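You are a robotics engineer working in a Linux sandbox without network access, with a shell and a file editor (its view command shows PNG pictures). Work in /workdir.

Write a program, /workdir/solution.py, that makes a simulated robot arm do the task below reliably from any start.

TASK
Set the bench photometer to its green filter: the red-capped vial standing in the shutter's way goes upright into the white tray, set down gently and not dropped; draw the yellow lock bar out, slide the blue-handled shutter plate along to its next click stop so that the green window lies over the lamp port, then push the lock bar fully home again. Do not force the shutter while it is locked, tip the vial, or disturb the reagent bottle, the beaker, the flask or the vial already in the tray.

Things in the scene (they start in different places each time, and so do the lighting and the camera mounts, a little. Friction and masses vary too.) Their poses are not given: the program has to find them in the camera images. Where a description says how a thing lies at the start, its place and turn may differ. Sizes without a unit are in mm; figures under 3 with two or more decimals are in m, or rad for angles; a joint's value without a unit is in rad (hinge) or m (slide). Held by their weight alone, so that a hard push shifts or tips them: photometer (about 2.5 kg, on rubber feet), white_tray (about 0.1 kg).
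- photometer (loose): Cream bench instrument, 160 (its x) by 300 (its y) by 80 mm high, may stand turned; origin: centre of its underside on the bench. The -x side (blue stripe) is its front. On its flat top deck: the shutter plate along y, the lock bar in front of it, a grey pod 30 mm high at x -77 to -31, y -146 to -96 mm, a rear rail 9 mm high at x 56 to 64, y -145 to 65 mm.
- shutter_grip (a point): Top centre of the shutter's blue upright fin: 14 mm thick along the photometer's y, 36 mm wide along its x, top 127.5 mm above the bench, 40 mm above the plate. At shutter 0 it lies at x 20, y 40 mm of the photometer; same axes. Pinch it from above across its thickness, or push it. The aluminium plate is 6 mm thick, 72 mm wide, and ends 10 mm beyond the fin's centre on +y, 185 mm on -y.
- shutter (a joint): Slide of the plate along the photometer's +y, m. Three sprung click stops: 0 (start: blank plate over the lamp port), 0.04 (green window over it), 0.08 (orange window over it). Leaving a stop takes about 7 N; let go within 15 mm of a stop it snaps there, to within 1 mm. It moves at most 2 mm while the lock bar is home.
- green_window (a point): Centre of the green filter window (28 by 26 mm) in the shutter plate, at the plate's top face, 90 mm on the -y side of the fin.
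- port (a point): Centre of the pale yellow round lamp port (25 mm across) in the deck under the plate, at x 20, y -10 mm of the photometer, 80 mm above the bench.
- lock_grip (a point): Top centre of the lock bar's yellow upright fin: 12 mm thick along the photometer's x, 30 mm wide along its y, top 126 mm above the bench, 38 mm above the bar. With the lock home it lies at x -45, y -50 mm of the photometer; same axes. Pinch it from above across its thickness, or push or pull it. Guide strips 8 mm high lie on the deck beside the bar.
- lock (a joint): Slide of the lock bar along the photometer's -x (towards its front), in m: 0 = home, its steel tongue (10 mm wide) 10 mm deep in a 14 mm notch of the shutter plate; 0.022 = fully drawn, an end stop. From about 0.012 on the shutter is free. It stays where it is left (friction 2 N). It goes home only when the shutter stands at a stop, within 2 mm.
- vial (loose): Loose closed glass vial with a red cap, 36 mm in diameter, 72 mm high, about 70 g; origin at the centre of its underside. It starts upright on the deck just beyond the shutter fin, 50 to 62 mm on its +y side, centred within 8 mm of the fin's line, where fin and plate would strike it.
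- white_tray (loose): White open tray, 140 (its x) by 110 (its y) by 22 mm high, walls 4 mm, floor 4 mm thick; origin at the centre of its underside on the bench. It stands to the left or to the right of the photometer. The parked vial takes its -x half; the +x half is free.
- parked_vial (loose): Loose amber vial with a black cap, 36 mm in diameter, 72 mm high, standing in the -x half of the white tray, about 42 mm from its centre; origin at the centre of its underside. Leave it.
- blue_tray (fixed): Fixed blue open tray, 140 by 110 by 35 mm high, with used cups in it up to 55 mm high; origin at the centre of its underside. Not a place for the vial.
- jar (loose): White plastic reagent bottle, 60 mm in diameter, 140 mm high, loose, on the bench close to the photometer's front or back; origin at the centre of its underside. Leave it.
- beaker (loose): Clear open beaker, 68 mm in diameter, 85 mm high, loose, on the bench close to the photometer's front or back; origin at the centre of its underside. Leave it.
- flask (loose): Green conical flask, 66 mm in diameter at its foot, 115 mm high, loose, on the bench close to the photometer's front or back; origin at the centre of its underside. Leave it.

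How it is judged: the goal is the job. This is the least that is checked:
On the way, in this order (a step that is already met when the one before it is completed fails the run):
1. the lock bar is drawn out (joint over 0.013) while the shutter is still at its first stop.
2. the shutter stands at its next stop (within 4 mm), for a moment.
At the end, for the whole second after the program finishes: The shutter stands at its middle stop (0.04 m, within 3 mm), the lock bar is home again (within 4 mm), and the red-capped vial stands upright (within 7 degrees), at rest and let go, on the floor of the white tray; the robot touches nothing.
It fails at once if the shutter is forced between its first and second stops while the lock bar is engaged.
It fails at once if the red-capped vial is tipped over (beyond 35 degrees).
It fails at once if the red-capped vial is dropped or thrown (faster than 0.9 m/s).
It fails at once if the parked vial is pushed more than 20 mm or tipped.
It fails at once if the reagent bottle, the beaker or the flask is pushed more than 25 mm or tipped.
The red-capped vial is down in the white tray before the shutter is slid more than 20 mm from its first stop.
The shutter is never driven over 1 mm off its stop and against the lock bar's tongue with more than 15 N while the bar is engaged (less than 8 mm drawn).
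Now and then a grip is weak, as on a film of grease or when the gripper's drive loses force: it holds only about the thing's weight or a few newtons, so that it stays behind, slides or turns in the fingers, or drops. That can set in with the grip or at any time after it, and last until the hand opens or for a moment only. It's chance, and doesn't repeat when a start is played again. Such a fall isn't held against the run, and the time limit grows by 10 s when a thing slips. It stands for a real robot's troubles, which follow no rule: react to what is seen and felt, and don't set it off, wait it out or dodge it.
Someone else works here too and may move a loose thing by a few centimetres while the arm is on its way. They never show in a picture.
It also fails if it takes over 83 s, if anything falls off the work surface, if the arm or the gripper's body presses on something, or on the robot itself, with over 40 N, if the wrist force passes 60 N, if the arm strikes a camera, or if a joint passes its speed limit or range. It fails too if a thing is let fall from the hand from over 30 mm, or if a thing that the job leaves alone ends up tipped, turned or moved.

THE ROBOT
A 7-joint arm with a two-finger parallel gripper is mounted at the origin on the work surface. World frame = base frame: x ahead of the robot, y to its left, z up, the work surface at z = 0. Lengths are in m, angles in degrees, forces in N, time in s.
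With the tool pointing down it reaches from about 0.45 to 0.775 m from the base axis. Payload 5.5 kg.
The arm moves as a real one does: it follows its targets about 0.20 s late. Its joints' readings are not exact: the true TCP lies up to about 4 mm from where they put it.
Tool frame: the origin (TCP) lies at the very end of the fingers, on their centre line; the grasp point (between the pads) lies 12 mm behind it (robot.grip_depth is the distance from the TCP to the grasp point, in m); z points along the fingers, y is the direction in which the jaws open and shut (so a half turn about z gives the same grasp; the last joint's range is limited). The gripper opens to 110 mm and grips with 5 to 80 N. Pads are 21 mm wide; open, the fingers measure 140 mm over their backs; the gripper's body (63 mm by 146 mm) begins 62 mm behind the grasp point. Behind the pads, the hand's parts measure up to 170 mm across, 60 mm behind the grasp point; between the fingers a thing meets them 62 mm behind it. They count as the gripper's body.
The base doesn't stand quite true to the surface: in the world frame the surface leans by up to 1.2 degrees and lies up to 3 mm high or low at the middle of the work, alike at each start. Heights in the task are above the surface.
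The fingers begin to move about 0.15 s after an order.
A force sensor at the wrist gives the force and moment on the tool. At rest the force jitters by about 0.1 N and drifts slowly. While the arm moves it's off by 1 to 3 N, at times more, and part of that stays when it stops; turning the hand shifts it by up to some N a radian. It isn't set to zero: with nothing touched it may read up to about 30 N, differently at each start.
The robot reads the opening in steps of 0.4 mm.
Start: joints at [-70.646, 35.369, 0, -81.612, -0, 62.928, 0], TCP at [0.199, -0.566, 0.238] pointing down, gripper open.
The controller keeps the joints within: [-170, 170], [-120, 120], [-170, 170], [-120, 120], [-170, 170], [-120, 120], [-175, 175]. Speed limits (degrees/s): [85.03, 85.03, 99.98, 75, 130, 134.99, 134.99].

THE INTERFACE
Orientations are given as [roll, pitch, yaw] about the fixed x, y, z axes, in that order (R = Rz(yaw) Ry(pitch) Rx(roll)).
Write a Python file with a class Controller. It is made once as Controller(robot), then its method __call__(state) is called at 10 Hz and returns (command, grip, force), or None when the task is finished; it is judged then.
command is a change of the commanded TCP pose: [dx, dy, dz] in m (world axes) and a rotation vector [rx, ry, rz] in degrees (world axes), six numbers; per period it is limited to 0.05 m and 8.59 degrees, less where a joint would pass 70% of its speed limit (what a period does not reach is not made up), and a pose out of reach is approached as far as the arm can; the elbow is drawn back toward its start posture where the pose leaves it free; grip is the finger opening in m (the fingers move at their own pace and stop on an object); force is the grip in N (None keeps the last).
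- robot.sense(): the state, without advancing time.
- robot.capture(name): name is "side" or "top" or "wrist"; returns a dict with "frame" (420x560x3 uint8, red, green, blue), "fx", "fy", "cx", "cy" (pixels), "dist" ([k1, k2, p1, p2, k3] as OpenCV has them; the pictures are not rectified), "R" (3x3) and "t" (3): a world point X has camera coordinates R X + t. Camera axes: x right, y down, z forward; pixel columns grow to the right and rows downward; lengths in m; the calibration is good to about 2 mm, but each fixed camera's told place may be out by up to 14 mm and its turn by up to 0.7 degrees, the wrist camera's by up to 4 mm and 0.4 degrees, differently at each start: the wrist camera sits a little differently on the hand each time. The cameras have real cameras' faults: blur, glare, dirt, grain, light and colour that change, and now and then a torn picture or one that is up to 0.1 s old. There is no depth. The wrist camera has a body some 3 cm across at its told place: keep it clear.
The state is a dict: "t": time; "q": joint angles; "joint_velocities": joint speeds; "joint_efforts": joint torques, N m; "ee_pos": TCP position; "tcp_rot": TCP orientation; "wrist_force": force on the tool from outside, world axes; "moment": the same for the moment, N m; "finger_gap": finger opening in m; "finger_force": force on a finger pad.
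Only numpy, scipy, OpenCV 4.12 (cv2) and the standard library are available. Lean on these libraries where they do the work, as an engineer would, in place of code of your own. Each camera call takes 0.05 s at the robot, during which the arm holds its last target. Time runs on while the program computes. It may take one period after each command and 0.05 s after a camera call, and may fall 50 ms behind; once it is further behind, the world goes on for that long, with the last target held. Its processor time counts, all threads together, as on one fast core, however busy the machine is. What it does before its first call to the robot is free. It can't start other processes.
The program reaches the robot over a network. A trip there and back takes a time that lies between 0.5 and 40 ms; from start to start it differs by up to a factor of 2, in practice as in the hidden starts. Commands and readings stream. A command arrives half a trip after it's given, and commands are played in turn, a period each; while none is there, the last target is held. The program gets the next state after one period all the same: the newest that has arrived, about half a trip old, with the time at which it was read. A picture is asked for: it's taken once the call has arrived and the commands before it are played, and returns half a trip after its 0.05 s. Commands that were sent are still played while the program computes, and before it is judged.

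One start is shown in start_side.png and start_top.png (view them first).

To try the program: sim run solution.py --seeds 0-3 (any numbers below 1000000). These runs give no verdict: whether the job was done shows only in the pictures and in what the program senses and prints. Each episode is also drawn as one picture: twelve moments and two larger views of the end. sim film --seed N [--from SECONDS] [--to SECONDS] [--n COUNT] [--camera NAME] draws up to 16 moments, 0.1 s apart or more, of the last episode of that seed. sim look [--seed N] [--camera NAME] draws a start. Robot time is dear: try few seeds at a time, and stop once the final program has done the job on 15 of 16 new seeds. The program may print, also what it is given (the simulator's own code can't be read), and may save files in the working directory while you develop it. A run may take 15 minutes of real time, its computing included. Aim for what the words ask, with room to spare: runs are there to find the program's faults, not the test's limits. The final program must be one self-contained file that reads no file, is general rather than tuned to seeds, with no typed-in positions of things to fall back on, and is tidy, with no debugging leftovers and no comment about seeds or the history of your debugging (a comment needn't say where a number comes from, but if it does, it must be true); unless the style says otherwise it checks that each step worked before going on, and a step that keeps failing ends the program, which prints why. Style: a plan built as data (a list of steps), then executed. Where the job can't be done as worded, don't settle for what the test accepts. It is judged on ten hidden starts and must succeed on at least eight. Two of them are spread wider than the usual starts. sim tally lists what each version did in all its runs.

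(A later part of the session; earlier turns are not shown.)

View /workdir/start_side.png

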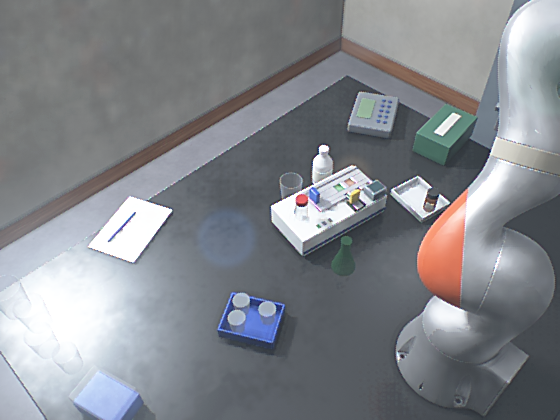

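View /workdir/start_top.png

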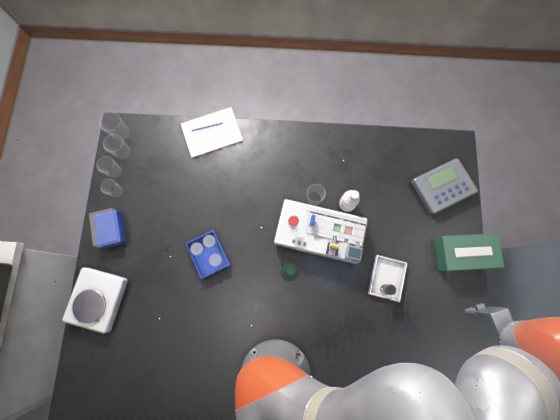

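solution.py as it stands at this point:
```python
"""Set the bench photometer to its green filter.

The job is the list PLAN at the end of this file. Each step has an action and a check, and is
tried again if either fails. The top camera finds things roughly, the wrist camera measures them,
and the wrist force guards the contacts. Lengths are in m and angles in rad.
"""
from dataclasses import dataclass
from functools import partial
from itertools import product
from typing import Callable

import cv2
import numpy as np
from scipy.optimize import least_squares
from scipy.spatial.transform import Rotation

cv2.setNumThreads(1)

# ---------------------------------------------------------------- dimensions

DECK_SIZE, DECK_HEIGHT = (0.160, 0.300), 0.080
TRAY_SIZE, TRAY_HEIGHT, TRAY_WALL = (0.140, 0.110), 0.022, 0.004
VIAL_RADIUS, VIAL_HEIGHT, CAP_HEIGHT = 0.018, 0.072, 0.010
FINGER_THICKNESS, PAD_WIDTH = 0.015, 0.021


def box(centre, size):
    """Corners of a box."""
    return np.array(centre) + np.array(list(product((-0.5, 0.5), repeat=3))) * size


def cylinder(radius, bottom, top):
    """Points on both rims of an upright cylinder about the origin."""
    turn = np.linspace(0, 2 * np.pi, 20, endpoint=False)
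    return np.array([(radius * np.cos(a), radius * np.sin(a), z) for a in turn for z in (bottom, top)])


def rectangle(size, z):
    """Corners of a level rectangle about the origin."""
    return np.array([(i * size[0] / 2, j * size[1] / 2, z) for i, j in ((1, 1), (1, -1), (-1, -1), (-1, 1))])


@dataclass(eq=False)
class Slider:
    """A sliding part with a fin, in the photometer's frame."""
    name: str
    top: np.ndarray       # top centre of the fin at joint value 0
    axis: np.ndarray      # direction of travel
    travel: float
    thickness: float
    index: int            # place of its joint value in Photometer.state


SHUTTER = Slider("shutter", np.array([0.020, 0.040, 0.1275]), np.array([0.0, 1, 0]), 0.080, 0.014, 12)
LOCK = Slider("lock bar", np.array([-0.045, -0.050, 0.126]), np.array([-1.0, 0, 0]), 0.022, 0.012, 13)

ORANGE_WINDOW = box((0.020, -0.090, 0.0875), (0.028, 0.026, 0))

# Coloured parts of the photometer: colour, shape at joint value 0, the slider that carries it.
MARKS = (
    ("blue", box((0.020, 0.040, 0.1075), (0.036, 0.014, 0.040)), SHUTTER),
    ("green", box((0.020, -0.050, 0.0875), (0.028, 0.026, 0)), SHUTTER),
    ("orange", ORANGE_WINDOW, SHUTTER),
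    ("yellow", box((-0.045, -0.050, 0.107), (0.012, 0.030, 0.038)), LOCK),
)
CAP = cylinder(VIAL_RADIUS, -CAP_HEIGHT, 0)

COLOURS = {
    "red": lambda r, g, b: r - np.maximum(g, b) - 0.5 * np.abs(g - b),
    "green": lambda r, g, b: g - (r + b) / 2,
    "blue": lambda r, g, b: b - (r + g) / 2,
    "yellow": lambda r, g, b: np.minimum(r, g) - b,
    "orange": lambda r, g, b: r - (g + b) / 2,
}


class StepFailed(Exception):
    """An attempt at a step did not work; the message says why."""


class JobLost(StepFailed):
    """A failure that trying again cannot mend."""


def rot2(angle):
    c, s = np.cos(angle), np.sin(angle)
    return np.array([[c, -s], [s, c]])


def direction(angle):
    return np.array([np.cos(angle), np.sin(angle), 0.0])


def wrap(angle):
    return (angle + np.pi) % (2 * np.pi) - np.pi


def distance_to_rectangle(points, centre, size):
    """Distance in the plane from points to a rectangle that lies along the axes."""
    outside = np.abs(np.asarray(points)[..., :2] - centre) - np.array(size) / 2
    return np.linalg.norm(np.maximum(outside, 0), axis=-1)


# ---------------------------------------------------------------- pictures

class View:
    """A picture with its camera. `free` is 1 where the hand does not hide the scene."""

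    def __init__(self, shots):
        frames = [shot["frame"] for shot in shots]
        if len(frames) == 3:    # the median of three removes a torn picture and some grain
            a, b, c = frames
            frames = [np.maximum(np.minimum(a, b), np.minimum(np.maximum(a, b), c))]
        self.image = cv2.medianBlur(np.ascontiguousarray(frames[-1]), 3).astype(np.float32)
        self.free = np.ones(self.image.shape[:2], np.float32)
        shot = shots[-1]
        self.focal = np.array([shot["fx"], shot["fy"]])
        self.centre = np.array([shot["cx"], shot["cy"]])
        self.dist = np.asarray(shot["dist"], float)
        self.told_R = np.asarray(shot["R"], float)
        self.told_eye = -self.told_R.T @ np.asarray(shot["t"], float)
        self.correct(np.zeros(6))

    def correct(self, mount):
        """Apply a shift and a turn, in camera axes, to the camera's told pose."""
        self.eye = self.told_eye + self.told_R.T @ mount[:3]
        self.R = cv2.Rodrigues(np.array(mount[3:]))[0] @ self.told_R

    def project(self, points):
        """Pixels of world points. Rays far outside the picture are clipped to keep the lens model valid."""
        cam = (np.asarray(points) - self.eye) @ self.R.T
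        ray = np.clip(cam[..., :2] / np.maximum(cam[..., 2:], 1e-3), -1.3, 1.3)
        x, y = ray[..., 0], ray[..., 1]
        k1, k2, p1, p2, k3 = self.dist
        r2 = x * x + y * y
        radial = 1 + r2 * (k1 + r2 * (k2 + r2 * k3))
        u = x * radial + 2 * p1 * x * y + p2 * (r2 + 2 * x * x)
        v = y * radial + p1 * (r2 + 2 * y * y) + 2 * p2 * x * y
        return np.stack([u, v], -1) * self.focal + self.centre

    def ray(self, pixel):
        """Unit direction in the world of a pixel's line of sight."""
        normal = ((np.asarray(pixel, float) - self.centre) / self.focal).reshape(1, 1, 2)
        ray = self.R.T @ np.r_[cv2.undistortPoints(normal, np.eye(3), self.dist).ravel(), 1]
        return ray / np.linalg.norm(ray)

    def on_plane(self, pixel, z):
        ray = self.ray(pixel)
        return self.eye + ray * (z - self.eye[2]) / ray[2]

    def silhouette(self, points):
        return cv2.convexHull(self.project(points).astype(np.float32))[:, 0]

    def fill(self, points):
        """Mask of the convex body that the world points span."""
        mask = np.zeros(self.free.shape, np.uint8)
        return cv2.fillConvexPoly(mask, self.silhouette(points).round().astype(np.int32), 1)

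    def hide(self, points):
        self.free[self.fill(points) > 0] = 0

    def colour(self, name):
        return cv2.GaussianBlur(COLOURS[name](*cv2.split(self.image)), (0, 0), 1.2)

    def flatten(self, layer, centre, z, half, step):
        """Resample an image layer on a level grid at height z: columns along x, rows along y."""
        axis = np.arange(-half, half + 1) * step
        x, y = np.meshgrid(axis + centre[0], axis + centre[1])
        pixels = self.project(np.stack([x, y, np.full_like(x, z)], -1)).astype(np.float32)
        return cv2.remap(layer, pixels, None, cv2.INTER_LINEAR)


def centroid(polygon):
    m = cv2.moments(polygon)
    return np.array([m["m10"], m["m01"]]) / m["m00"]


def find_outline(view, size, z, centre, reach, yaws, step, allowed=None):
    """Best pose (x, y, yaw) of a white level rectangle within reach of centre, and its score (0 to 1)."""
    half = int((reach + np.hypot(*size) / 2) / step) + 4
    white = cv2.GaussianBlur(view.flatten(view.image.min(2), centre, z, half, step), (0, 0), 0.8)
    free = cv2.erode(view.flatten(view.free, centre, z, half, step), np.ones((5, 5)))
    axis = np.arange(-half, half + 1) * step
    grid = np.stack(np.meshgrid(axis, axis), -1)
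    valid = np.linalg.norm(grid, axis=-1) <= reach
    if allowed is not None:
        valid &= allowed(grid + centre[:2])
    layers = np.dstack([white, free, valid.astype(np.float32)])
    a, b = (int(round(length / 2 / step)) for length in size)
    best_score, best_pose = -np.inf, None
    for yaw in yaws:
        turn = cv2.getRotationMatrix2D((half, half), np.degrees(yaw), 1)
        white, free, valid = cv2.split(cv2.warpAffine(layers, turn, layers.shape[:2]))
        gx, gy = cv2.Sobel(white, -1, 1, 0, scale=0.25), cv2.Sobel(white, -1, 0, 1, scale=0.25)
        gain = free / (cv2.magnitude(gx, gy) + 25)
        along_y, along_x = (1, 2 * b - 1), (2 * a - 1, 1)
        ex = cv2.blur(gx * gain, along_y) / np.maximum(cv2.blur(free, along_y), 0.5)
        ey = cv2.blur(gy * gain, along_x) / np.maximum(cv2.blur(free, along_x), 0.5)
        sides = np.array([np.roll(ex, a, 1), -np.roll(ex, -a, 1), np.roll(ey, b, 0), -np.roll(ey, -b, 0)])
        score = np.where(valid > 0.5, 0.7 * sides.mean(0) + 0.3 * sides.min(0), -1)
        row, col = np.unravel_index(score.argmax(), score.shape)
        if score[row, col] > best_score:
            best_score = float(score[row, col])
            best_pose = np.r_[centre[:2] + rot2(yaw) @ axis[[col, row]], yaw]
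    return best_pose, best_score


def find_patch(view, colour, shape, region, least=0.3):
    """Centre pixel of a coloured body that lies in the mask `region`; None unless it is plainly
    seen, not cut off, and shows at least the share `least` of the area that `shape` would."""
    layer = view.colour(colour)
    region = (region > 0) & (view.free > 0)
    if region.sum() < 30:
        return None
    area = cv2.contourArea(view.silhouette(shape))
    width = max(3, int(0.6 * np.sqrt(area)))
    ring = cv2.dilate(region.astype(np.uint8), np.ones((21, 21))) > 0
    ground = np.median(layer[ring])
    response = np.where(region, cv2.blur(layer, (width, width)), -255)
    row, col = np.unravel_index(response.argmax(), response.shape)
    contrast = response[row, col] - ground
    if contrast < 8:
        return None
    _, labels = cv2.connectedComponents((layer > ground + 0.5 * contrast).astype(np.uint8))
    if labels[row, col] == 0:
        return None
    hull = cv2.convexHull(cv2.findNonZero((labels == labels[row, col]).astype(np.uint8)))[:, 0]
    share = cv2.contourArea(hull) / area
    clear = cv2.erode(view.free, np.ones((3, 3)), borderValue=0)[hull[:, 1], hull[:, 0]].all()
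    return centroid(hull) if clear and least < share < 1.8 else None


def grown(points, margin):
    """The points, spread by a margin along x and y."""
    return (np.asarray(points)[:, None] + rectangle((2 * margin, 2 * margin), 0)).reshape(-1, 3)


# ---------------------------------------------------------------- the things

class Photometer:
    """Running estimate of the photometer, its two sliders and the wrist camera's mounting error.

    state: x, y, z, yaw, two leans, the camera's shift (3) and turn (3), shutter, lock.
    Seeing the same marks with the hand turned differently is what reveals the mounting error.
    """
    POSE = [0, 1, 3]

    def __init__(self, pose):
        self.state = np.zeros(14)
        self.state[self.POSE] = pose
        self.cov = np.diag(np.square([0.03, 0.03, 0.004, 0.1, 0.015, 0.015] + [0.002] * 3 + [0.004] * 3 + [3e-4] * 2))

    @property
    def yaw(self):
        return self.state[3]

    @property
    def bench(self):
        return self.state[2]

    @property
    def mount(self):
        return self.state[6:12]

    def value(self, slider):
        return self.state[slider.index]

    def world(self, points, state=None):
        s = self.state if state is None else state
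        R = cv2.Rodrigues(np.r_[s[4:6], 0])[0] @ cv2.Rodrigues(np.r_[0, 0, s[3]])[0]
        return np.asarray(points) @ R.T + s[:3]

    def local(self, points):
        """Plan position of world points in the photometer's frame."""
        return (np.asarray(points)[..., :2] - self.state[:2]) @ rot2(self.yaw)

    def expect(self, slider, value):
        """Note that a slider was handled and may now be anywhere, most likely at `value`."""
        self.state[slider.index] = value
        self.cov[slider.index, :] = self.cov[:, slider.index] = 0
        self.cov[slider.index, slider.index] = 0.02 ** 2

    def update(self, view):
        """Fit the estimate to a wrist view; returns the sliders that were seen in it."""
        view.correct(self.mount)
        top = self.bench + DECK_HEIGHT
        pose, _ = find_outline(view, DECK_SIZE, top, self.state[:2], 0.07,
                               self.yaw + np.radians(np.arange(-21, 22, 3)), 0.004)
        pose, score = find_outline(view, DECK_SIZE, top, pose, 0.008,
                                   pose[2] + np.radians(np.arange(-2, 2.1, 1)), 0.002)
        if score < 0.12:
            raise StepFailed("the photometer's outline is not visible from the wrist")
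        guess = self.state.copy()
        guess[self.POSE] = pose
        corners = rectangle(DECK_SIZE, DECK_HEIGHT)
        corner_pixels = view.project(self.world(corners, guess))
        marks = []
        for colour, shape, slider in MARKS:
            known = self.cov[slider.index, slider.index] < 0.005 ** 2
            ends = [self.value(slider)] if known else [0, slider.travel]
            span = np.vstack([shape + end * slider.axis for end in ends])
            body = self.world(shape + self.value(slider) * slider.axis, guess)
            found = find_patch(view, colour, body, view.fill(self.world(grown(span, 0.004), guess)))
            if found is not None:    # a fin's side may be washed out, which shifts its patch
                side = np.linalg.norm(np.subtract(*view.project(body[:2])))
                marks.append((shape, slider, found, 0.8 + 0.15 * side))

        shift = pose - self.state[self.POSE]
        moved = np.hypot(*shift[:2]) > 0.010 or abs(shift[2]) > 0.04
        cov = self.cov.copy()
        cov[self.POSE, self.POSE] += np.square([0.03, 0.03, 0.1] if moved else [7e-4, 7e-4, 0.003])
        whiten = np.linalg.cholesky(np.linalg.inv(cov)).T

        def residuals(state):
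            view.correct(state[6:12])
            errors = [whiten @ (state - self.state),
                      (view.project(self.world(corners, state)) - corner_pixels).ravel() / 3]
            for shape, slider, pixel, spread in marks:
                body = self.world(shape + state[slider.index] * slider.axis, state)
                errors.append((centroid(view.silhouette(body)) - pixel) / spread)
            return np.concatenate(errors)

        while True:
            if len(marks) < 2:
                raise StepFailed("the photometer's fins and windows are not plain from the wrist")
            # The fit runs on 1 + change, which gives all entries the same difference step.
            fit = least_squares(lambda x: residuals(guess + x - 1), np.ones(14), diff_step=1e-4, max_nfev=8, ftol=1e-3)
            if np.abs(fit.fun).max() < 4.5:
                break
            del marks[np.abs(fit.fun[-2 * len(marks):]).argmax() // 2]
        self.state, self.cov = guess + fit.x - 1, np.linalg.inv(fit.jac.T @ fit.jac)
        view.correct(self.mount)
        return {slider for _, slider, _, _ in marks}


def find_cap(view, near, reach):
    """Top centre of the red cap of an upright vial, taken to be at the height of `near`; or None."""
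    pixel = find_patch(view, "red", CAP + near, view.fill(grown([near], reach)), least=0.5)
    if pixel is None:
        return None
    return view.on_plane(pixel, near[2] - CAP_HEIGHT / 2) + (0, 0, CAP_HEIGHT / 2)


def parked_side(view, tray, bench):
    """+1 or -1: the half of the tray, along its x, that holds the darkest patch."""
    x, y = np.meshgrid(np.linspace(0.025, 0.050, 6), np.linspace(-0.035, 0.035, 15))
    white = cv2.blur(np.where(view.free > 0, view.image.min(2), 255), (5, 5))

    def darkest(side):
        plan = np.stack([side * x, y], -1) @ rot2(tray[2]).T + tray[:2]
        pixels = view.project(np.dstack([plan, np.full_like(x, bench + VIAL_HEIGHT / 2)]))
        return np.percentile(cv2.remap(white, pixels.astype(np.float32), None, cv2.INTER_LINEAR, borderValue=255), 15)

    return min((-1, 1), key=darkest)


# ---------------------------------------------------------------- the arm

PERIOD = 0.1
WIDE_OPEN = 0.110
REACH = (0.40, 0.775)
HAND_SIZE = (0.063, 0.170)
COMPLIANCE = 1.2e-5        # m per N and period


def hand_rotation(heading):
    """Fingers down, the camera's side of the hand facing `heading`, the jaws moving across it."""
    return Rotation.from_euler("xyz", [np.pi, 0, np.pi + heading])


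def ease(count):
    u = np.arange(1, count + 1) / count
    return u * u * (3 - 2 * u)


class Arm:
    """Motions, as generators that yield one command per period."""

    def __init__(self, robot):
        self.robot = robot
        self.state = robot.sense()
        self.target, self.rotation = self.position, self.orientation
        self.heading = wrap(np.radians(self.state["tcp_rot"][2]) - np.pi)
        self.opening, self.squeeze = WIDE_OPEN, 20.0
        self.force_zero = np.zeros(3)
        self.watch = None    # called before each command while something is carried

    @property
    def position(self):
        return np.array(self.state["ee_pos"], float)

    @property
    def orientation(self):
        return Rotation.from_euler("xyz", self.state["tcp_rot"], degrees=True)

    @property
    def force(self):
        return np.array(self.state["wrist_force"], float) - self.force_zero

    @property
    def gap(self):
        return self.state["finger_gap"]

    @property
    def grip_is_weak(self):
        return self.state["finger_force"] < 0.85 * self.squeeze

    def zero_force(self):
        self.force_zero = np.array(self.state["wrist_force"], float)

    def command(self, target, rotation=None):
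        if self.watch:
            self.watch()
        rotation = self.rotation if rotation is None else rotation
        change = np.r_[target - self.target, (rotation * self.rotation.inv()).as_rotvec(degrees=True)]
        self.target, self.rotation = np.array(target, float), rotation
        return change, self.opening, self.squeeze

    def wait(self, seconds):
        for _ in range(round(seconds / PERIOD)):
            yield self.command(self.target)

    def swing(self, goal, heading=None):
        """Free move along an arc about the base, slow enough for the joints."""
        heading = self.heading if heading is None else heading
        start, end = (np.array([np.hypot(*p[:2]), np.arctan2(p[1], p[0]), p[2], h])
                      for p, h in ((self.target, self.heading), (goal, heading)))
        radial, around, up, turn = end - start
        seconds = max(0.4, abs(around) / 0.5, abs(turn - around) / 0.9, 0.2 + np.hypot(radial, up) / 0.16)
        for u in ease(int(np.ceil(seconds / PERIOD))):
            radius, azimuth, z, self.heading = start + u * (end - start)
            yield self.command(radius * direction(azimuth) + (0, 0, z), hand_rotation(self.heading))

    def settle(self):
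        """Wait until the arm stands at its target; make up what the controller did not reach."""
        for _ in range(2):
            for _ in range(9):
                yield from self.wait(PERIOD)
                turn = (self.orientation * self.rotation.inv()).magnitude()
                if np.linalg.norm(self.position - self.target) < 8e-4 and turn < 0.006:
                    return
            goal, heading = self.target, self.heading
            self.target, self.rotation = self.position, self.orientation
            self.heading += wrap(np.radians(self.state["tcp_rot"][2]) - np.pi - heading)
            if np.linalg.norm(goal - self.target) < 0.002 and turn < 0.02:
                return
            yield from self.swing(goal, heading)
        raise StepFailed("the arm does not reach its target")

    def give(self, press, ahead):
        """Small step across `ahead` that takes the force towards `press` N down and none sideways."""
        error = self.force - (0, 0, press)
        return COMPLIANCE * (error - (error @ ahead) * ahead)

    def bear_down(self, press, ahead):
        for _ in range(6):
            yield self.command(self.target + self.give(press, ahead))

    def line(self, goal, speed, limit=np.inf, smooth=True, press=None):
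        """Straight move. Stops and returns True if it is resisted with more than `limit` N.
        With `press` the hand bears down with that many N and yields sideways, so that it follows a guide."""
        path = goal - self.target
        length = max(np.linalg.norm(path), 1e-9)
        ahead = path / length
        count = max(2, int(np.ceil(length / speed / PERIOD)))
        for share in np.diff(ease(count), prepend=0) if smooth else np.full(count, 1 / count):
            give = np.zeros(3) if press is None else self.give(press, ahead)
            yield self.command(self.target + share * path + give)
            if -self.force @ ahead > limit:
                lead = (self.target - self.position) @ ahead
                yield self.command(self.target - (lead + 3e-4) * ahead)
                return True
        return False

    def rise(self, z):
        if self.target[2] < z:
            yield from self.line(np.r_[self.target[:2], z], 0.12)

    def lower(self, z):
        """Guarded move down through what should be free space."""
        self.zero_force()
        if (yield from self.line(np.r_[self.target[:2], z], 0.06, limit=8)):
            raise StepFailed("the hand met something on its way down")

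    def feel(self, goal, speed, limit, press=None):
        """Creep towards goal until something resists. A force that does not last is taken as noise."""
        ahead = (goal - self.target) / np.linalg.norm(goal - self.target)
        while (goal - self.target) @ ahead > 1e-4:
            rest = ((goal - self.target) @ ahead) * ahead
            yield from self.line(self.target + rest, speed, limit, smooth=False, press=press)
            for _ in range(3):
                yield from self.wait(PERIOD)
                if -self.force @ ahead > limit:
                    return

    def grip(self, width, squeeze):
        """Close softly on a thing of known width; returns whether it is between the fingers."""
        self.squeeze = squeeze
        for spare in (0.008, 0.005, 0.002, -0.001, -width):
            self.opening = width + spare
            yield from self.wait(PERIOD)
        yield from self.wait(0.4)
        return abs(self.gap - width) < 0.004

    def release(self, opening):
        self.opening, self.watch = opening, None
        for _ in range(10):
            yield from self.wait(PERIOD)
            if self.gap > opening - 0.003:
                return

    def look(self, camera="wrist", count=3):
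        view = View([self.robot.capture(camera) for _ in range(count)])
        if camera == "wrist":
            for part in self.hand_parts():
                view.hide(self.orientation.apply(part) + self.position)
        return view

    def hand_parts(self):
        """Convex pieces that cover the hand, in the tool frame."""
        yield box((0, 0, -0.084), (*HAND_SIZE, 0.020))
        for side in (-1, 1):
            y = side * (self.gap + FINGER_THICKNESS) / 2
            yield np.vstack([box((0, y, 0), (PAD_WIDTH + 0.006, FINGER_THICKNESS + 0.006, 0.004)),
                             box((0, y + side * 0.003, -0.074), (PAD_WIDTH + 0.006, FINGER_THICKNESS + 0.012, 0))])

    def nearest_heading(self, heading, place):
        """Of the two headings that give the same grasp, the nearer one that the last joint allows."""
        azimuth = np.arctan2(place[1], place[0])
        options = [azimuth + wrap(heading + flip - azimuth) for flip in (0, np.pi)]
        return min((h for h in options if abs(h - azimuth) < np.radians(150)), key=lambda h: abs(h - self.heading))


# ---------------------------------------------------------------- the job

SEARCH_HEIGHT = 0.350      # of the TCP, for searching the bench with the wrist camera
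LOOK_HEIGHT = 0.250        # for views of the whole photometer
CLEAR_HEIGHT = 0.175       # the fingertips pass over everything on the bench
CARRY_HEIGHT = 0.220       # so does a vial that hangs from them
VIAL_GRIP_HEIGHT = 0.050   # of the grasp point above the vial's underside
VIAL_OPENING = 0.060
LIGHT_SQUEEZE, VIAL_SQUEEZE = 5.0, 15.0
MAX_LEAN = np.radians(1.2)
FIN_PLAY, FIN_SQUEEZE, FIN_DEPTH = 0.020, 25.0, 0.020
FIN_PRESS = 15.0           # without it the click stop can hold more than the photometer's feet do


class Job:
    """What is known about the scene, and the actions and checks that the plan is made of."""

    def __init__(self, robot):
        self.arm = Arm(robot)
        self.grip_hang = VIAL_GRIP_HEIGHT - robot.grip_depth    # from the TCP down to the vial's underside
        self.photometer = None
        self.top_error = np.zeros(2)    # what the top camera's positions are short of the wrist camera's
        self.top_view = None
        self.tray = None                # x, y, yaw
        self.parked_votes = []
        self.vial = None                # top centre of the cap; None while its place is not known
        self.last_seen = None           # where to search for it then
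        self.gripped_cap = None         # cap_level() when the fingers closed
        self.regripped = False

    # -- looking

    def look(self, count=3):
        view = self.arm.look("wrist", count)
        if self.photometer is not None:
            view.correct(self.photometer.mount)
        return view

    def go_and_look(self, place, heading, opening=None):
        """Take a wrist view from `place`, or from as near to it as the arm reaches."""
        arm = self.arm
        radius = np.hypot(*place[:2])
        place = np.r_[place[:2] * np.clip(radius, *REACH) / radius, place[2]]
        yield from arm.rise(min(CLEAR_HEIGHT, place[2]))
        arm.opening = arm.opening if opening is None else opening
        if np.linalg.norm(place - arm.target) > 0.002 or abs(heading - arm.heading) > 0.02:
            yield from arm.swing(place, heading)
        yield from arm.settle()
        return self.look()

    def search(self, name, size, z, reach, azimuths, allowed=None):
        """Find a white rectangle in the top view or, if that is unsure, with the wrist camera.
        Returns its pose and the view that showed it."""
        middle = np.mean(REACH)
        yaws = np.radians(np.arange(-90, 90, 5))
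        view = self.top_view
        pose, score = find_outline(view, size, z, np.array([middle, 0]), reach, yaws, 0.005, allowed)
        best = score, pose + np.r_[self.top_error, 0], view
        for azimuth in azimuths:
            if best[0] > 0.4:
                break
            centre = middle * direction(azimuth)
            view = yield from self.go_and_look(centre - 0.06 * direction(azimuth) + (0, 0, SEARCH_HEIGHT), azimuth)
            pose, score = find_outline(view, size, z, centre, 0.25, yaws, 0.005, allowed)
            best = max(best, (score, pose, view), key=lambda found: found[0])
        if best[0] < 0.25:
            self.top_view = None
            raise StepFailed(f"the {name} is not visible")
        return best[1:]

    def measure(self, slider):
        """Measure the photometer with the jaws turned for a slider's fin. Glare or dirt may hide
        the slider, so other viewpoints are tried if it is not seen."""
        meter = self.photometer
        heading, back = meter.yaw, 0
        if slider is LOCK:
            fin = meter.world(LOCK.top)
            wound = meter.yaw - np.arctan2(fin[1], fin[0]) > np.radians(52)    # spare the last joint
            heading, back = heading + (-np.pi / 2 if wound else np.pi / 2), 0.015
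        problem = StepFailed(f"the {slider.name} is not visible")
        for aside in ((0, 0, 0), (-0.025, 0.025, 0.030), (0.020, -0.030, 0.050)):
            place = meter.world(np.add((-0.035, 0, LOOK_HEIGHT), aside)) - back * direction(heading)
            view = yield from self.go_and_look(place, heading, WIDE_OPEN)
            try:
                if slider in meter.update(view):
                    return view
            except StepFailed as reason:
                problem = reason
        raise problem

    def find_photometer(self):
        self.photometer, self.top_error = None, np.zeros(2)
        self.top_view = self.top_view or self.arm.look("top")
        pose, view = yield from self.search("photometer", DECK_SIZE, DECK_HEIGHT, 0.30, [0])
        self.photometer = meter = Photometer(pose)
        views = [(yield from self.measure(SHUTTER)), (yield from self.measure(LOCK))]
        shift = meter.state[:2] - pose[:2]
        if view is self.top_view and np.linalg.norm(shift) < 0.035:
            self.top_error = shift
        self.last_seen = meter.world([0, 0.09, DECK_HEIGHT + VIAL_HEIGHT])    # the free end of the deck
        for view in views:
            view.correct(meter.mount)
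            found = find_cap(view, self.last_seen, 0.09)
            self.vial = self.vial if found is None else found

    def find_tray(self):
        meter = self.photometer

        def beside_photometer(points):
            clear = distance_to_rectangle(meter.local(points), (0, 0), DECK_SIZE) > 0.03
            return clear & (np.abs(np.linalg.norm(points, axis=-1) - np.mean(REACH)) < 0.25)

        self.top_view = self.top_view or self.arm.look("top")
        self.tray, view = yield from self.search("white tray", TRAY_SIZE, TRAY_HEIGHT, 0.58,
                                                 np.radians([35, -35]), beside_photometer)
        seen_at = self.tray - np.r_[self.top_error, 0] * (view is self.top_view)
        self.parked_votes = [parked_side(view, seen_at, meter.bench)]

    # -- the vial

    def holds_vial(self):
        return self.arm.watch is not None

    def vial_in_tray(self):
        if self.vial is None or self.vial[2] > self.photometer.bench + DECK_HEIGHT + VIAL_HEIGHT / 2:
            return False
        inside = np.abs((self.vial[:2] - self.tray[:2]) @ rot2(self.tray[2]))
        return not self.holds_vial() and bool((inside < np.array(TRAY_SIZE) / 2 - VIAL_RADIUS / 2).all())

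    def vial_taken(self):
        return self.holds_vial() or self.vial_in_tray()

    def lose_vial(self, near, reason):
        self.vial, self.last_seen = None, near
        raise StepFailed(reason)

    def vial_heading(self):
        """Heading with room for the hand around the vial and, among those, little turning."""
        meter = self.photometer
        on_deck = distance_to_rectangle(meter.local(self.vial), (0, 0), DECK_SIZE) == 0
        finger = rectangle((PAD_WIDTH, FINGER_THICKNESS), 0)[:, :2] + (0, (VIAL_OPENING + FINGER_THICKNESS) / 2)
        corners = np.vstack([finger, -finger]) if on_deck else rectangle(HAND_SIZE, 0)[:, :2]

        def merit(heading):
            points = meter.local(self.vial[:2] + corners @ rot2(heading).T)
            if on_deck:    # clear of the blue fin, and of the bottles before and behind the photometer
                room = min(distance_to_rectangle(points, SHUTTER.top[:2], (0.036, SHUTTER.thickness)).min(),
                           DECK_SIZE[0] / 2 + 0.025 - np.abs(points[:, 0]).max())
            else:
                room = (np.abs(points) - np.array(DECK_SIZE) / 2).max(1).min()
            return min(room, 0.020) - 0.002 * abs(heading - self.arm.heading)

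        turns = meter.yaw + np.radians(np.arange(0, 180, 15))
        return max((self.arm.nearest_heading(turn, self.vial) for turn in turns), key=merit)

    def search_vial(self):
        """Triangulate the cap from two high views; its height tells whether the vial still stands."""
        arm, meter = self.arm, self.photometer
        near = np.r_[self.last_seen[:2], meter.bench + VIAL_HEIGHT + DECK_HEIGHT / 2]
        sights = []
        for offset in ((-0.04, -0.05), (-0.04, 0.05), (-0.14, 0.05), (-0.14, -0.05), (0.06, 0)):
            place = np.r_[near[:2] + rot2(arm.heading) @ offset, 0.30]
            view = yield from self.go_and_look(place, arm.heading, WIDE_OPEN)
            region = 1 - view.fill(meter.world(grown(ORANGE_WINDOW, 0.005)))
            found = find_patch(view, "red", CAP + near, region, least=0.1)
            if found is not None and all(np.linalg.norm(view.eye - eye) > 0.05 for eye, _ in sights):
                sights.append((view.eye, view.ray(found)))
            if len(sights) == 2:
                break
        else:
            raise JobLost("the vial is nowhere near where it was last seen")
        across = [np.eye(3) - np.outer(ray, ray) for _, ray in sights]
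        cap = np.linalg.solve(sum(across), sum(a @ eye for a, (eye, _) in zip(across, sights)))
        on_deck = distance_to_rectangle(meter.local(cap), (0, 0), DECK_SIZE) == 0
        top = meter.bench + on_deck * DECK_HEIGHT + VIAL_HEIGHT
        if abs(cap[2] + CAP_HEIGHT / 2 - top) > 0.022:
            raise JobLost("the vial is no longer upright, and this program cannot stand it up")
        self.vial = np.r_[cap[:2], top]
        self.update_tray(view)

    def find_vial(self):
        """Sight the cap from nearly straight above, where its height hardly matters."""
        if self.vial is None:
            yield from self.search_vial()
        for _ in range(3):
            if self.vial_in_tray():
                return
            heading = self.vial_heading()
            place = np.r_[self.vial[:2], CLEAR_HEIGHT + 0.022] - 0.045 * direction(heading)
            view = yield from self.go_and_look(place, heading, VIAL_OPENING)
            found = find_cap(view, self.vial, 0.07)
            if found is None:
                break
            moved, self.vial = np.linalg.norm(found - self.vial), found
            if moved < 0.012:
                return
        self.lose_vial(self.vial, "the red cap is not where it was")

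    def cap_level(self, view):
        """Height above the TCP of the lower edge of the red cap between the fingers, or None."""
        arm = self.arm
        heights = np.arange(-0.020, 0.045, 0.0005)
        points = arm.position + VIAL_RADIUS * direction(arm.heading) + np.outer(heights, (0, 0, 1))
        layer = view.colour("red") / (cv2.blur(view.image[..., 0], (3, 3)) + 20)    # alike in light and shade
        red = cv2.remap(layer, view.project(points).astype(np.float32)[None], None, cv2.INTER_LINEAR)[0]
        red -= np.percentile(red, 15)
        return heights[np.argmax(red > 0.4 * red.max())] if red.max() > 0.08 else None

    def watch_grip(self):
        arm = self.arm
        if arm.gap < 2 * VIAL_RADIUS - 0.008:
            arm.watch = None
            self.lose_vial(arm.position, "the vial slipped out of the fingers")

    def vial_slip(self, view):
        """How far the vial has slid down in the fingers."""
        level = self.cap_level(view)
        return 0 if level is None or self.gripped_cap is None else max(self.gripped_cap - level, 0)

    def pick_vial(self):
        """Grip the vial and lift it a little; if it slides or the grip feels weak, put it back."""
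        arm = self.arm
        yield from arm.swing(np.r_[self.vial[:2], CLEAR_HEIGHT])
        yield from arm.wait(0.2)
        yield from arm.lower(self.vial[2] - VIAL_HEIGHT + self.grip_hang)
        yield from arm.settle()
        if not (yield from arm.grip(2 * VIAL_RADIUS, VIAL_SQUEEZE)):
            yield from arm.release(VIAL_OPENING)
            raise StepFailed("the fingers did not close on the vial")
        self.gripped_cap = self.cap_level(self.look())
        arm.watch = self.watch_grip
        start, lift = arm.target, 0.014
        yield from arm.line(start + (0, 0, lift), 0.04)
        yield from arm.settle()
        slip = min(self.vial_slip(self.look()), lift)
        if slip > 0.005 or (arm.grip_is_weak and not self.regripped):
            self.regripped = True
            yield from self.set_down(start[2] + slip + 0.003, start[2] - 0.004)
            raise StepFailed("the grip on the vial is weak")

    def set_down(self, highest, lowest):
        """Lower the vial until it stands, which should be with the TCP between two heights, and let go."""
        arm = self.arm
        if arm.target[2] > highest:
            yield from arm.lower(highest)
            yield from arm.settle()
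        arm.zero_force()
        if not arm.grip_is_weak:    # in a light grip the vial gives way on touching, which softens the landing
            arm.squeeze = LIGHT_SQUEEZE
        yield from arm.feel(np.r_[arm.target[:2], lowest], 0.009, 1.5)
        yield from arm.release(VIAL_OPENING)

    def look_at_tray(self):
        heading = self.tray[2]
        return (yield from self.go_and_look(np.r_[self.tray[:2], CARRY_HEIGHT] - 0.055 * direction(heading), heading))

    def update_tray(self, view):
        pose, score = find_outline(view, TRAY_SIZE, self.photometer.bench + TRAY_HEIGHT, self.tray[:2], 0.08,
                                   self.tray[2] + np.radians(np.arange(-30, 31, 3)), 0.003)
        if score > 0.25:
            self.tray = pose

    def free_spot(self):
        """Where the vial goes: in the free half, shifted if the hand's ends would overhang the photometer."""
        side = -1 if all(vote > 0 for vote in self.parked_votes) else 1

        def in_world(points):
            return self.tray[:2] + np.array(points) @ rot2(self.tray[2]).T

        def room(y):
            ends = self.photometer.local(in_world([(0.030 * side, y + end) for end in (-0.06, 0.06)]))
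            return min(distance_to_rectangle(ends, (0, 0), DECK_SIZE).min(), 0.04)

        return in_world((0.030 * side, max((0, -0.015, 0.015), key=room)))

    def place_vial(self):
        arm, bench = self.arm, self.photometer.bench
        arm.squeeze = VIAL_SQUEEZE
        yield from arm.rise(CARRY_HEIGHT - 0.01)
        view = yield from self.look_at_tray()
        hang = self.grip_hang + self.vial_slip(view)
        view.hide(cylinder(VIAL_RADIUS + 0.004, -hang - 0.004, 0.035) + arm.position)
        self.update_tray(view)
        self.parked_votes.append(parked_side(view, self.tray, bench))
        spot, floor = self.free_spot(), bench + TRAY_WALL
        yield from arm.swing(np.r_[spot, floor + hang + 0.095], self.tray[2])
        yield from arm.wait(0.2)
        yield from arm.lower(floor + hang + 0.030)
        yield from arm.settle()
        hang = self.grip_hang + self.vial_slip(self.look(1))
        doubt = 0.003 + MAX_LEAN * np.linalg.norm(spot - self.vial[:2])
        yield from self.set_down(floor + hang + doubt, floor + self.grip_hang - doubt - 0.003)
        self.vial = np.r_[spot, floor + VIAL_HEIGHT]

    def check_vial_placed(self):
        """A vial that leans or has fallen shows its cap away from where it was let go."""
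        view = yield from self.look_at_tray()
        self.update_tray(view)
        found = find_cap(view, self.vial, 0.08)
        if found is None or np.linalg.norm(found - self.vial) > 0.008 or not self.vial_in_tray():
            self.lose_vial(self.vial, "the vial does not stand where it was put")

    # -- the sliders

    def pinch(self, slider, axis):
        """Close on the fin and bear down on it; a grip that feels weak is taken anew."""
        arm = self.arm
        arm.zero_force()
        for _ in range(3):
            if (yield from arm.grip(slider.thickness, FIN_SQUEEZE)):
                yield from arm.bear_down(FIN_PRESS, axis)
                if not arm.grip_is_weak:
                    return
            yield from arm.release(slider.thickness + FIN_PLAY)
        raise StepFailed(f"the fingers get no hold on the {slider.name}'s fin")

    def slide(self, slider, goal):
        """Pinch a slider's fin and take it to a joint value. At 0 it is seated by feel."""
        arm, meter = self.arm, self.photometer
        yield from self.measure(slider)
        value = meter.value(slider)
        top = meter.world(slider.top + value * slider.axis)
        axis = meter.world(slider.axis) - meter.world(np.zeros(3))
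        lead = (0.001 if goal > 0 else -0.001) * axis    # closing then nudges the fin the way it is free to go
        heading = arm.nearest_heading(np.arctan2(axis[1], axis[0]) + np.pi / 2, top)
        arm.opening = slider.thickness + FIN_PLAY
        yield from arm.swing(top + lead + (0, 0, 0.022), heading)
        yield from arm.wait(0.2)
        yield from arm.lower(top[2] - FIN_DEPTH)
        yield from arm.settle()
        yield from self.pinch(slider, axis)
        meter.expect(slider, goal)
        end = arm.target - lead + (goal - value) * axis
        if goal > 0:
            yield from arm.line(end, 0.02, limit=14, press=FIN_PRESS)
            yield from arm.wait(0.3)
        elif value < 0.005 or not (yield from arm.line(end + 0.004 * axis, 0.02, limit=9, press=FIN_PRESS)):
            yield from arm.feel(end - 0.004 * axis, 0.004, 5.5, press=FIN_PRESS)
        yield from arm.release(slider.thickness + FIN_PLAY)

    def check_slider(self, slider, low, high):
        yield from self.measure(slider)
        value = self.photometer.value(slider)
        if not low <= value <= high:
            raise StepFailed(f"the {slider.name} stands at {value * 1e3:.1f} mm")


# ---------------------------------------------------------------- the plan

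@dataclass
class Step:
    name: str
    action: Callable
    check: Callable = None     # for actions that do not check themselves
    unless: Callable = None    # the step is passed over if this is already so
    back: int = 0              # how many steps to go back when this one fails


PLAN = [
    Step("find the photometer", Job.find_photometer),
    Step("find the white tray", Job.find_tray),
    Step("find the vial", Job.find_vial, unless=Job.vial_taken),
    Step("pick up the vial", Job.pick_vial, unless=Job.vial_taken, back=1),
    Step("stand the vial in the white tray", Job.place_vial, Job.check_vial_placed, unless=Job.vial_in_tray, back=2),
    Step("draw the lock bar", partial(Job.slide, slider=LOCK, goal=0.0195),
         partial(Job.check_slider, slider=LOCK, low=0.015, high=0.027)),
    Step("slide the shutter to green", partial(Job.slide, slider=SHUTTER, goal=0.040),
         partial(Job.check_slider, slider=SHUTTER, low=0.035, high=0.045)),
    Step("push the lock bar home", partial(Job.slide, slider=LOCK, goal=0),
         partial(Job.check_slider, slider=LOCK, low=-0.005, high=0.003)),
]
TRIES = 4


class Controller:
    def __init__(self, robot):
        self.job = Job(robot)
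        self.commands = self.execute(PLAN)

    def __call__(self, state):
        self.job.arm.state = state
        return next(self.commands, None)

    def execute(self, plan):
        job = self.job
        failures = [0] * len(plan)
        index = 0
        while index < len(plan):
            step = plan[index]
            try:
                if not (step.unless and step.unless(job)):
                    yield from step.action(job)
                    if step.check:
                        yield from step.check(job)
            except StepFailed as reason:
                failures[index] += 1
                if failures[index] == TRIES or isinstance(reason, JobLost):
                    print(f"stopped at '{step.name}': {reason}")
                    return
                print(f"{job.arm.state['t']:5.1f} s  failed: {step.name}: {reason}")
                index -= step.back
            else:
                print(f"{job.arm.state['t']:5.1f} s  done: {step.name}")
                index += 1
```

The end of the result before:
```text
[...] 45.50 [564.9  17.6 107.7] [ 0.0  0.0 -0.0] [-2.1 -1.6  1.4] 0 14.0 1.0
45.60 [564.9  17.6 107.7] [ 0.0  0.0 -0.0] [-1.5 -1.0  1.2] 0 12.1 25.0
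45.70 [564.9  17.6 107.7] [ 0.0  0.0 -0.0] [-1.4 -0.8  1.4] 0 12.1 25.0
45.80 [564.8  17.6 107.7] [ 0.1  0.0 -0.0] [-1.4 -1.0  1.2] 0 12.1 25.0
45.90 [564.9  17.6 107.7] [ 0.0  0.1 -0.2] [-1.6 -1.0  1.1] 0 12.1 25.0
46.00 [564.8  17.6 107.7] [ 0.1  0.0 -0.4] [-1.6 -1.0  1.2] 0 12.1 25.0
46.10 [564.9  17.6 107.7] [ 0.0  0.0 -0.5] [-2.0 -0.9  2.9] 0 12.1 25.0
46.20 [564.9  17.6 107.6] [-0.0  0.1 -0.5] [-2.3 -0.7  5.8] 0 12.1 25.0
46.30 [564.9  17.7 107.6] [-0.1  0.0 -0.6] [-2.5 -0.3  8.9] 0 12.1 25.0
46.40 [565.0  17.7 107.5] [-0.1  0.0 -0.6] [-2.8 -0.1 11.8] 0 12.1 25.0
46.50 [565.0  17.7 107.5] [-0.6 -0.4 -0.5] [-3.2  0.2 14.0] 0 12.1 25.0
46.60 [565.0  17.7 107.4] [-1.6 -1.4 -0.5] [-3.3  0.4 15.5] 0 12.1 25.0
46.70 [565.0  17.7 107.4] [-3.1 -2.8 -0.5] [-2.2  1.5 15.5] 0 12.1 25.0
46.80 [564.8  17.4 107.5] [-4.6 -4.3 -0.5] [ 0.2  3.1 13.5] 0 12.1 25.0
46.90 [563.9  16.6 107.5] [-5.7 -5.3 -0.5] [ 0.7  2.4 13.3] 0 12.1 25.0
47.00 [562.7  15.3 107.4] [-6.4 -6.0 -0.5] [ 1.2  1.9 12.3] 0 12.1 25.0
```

```bash
cd /workdir; python3 - <<'E'
s=open('part2.py').read()
i=s.index("    def feel("); j=s.index("    def grip(")
s=s[:i]+'''    def feel(self, goal, speed, limit, press=None):
        """Creep towards goal until something resists. A single high reading is taken as noise,
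        unless it comes again at the same place."""
        ahead = (goal - self.target) / np.linalg.norm(goal - self.target)
        last_stop = np.inf
        while (rest := (goal - self.target) @ ahead) > 1e-4:
            if (yield from self.line(self.target + rest * ahead, speed, limit, smooth=False, press=press)):
                stop = self.position @ ahead
                if -self.force @ ahead > limit or abs(stop - last_stop) < 0.002:
                    return
                last_stop = stop
        yield from self.wait(0.2)

'''+s[j:]
open('part2.py','w').write(s)
E
cat part1.py part2.py > solution.py; sim run solution.py --seeds 200-203
```

```text
seed 200: ran (56.72 s, 0.16 s of it while the program computed)
  peaks (forces smoothed over 0.04 s; joint_speed as a share of its limit): {'wrist_N': 23.51, 'joint_speed': 0.52}
  printed:
      5.5 s  done: find the photometer
      5.5 s  done: find the white tray
      7.0 s  done: find the vial
     11.0 s  done: pick up the vial
     23.2 s  done: stand the vial in the white tray
     33.9 s  done: draw the lock bar
     44.9 s  done: slide the shutter to green
     55.1 s  done: push the lock bar home
seed 201: ran (57.52 s, 0.15 s of it while the program computed)
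  peaks (forces smoothed over 0.04 s; joint_speed as a share of its limit): {'wrist_N': 23.36, 'joint_speed': 0.54}
  printed:
      5.5 s  done: find the photometer
      5.5 s  done: find the white tray
      7.0 s  done: find the vial
     10.9 s  done: pick up the vial
     23.5 s  done: stand the vial in the white tray
     34.5 s  done: draw the lock bar
     45.4 s  done: slide the shutter to green
     56.0 s  done: push the lock bar home
seed 202: ran (58.29 s, 0.15 s of it while the program computed)
  peaks (forces smoothed over 0.04 s; joint_speed as a share of its limit): {'wrist_N': 25.13, 'joint_speed': 0.55}
  printed:
      5.8 s  done: find the photometer
      5.8 s  done: find the white tray
      7.3 s  done: find the vial
     11.4 s  done: pick up the vial
     24.1 s  done: stand the vial in the white tray
     34.9 s  done: draw the lock bar
     46.0 s  done: slide the shutter to green
     56.7 s  done: push the lock bar home
seed 203: ran (56.59 s, 0.12 s of it while the program computed)
  peaks (forces smoothed over 0.04 s; joint_speed as a share of its limit): {'wrist_N': 25.51, 'joint_speed': 0.53}
  printed:
      6.0 s  done: find the photometer
      6.0 s  done: find the white tray
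      7.8 s  done: find the vial
     11.9 s  done: pick up the vial
     23.0 s  done: stand the vial in the white tray
     33.0 s  done: draw the lock bar
     44.3 s  done: slide the shutter to green
     55.0 s  done: push the lock bar home
seed 200 drawn, picture: /workdir/pics/film_26_200.png
seed 201 drawn, picture: /workdir/pics/film_26_201.png
seed 202 drawn, picture: /workdir/pics/film_26_202.png
seed 203 drawn, picture: /workdir/pics/film_26_203.png
4 run
```

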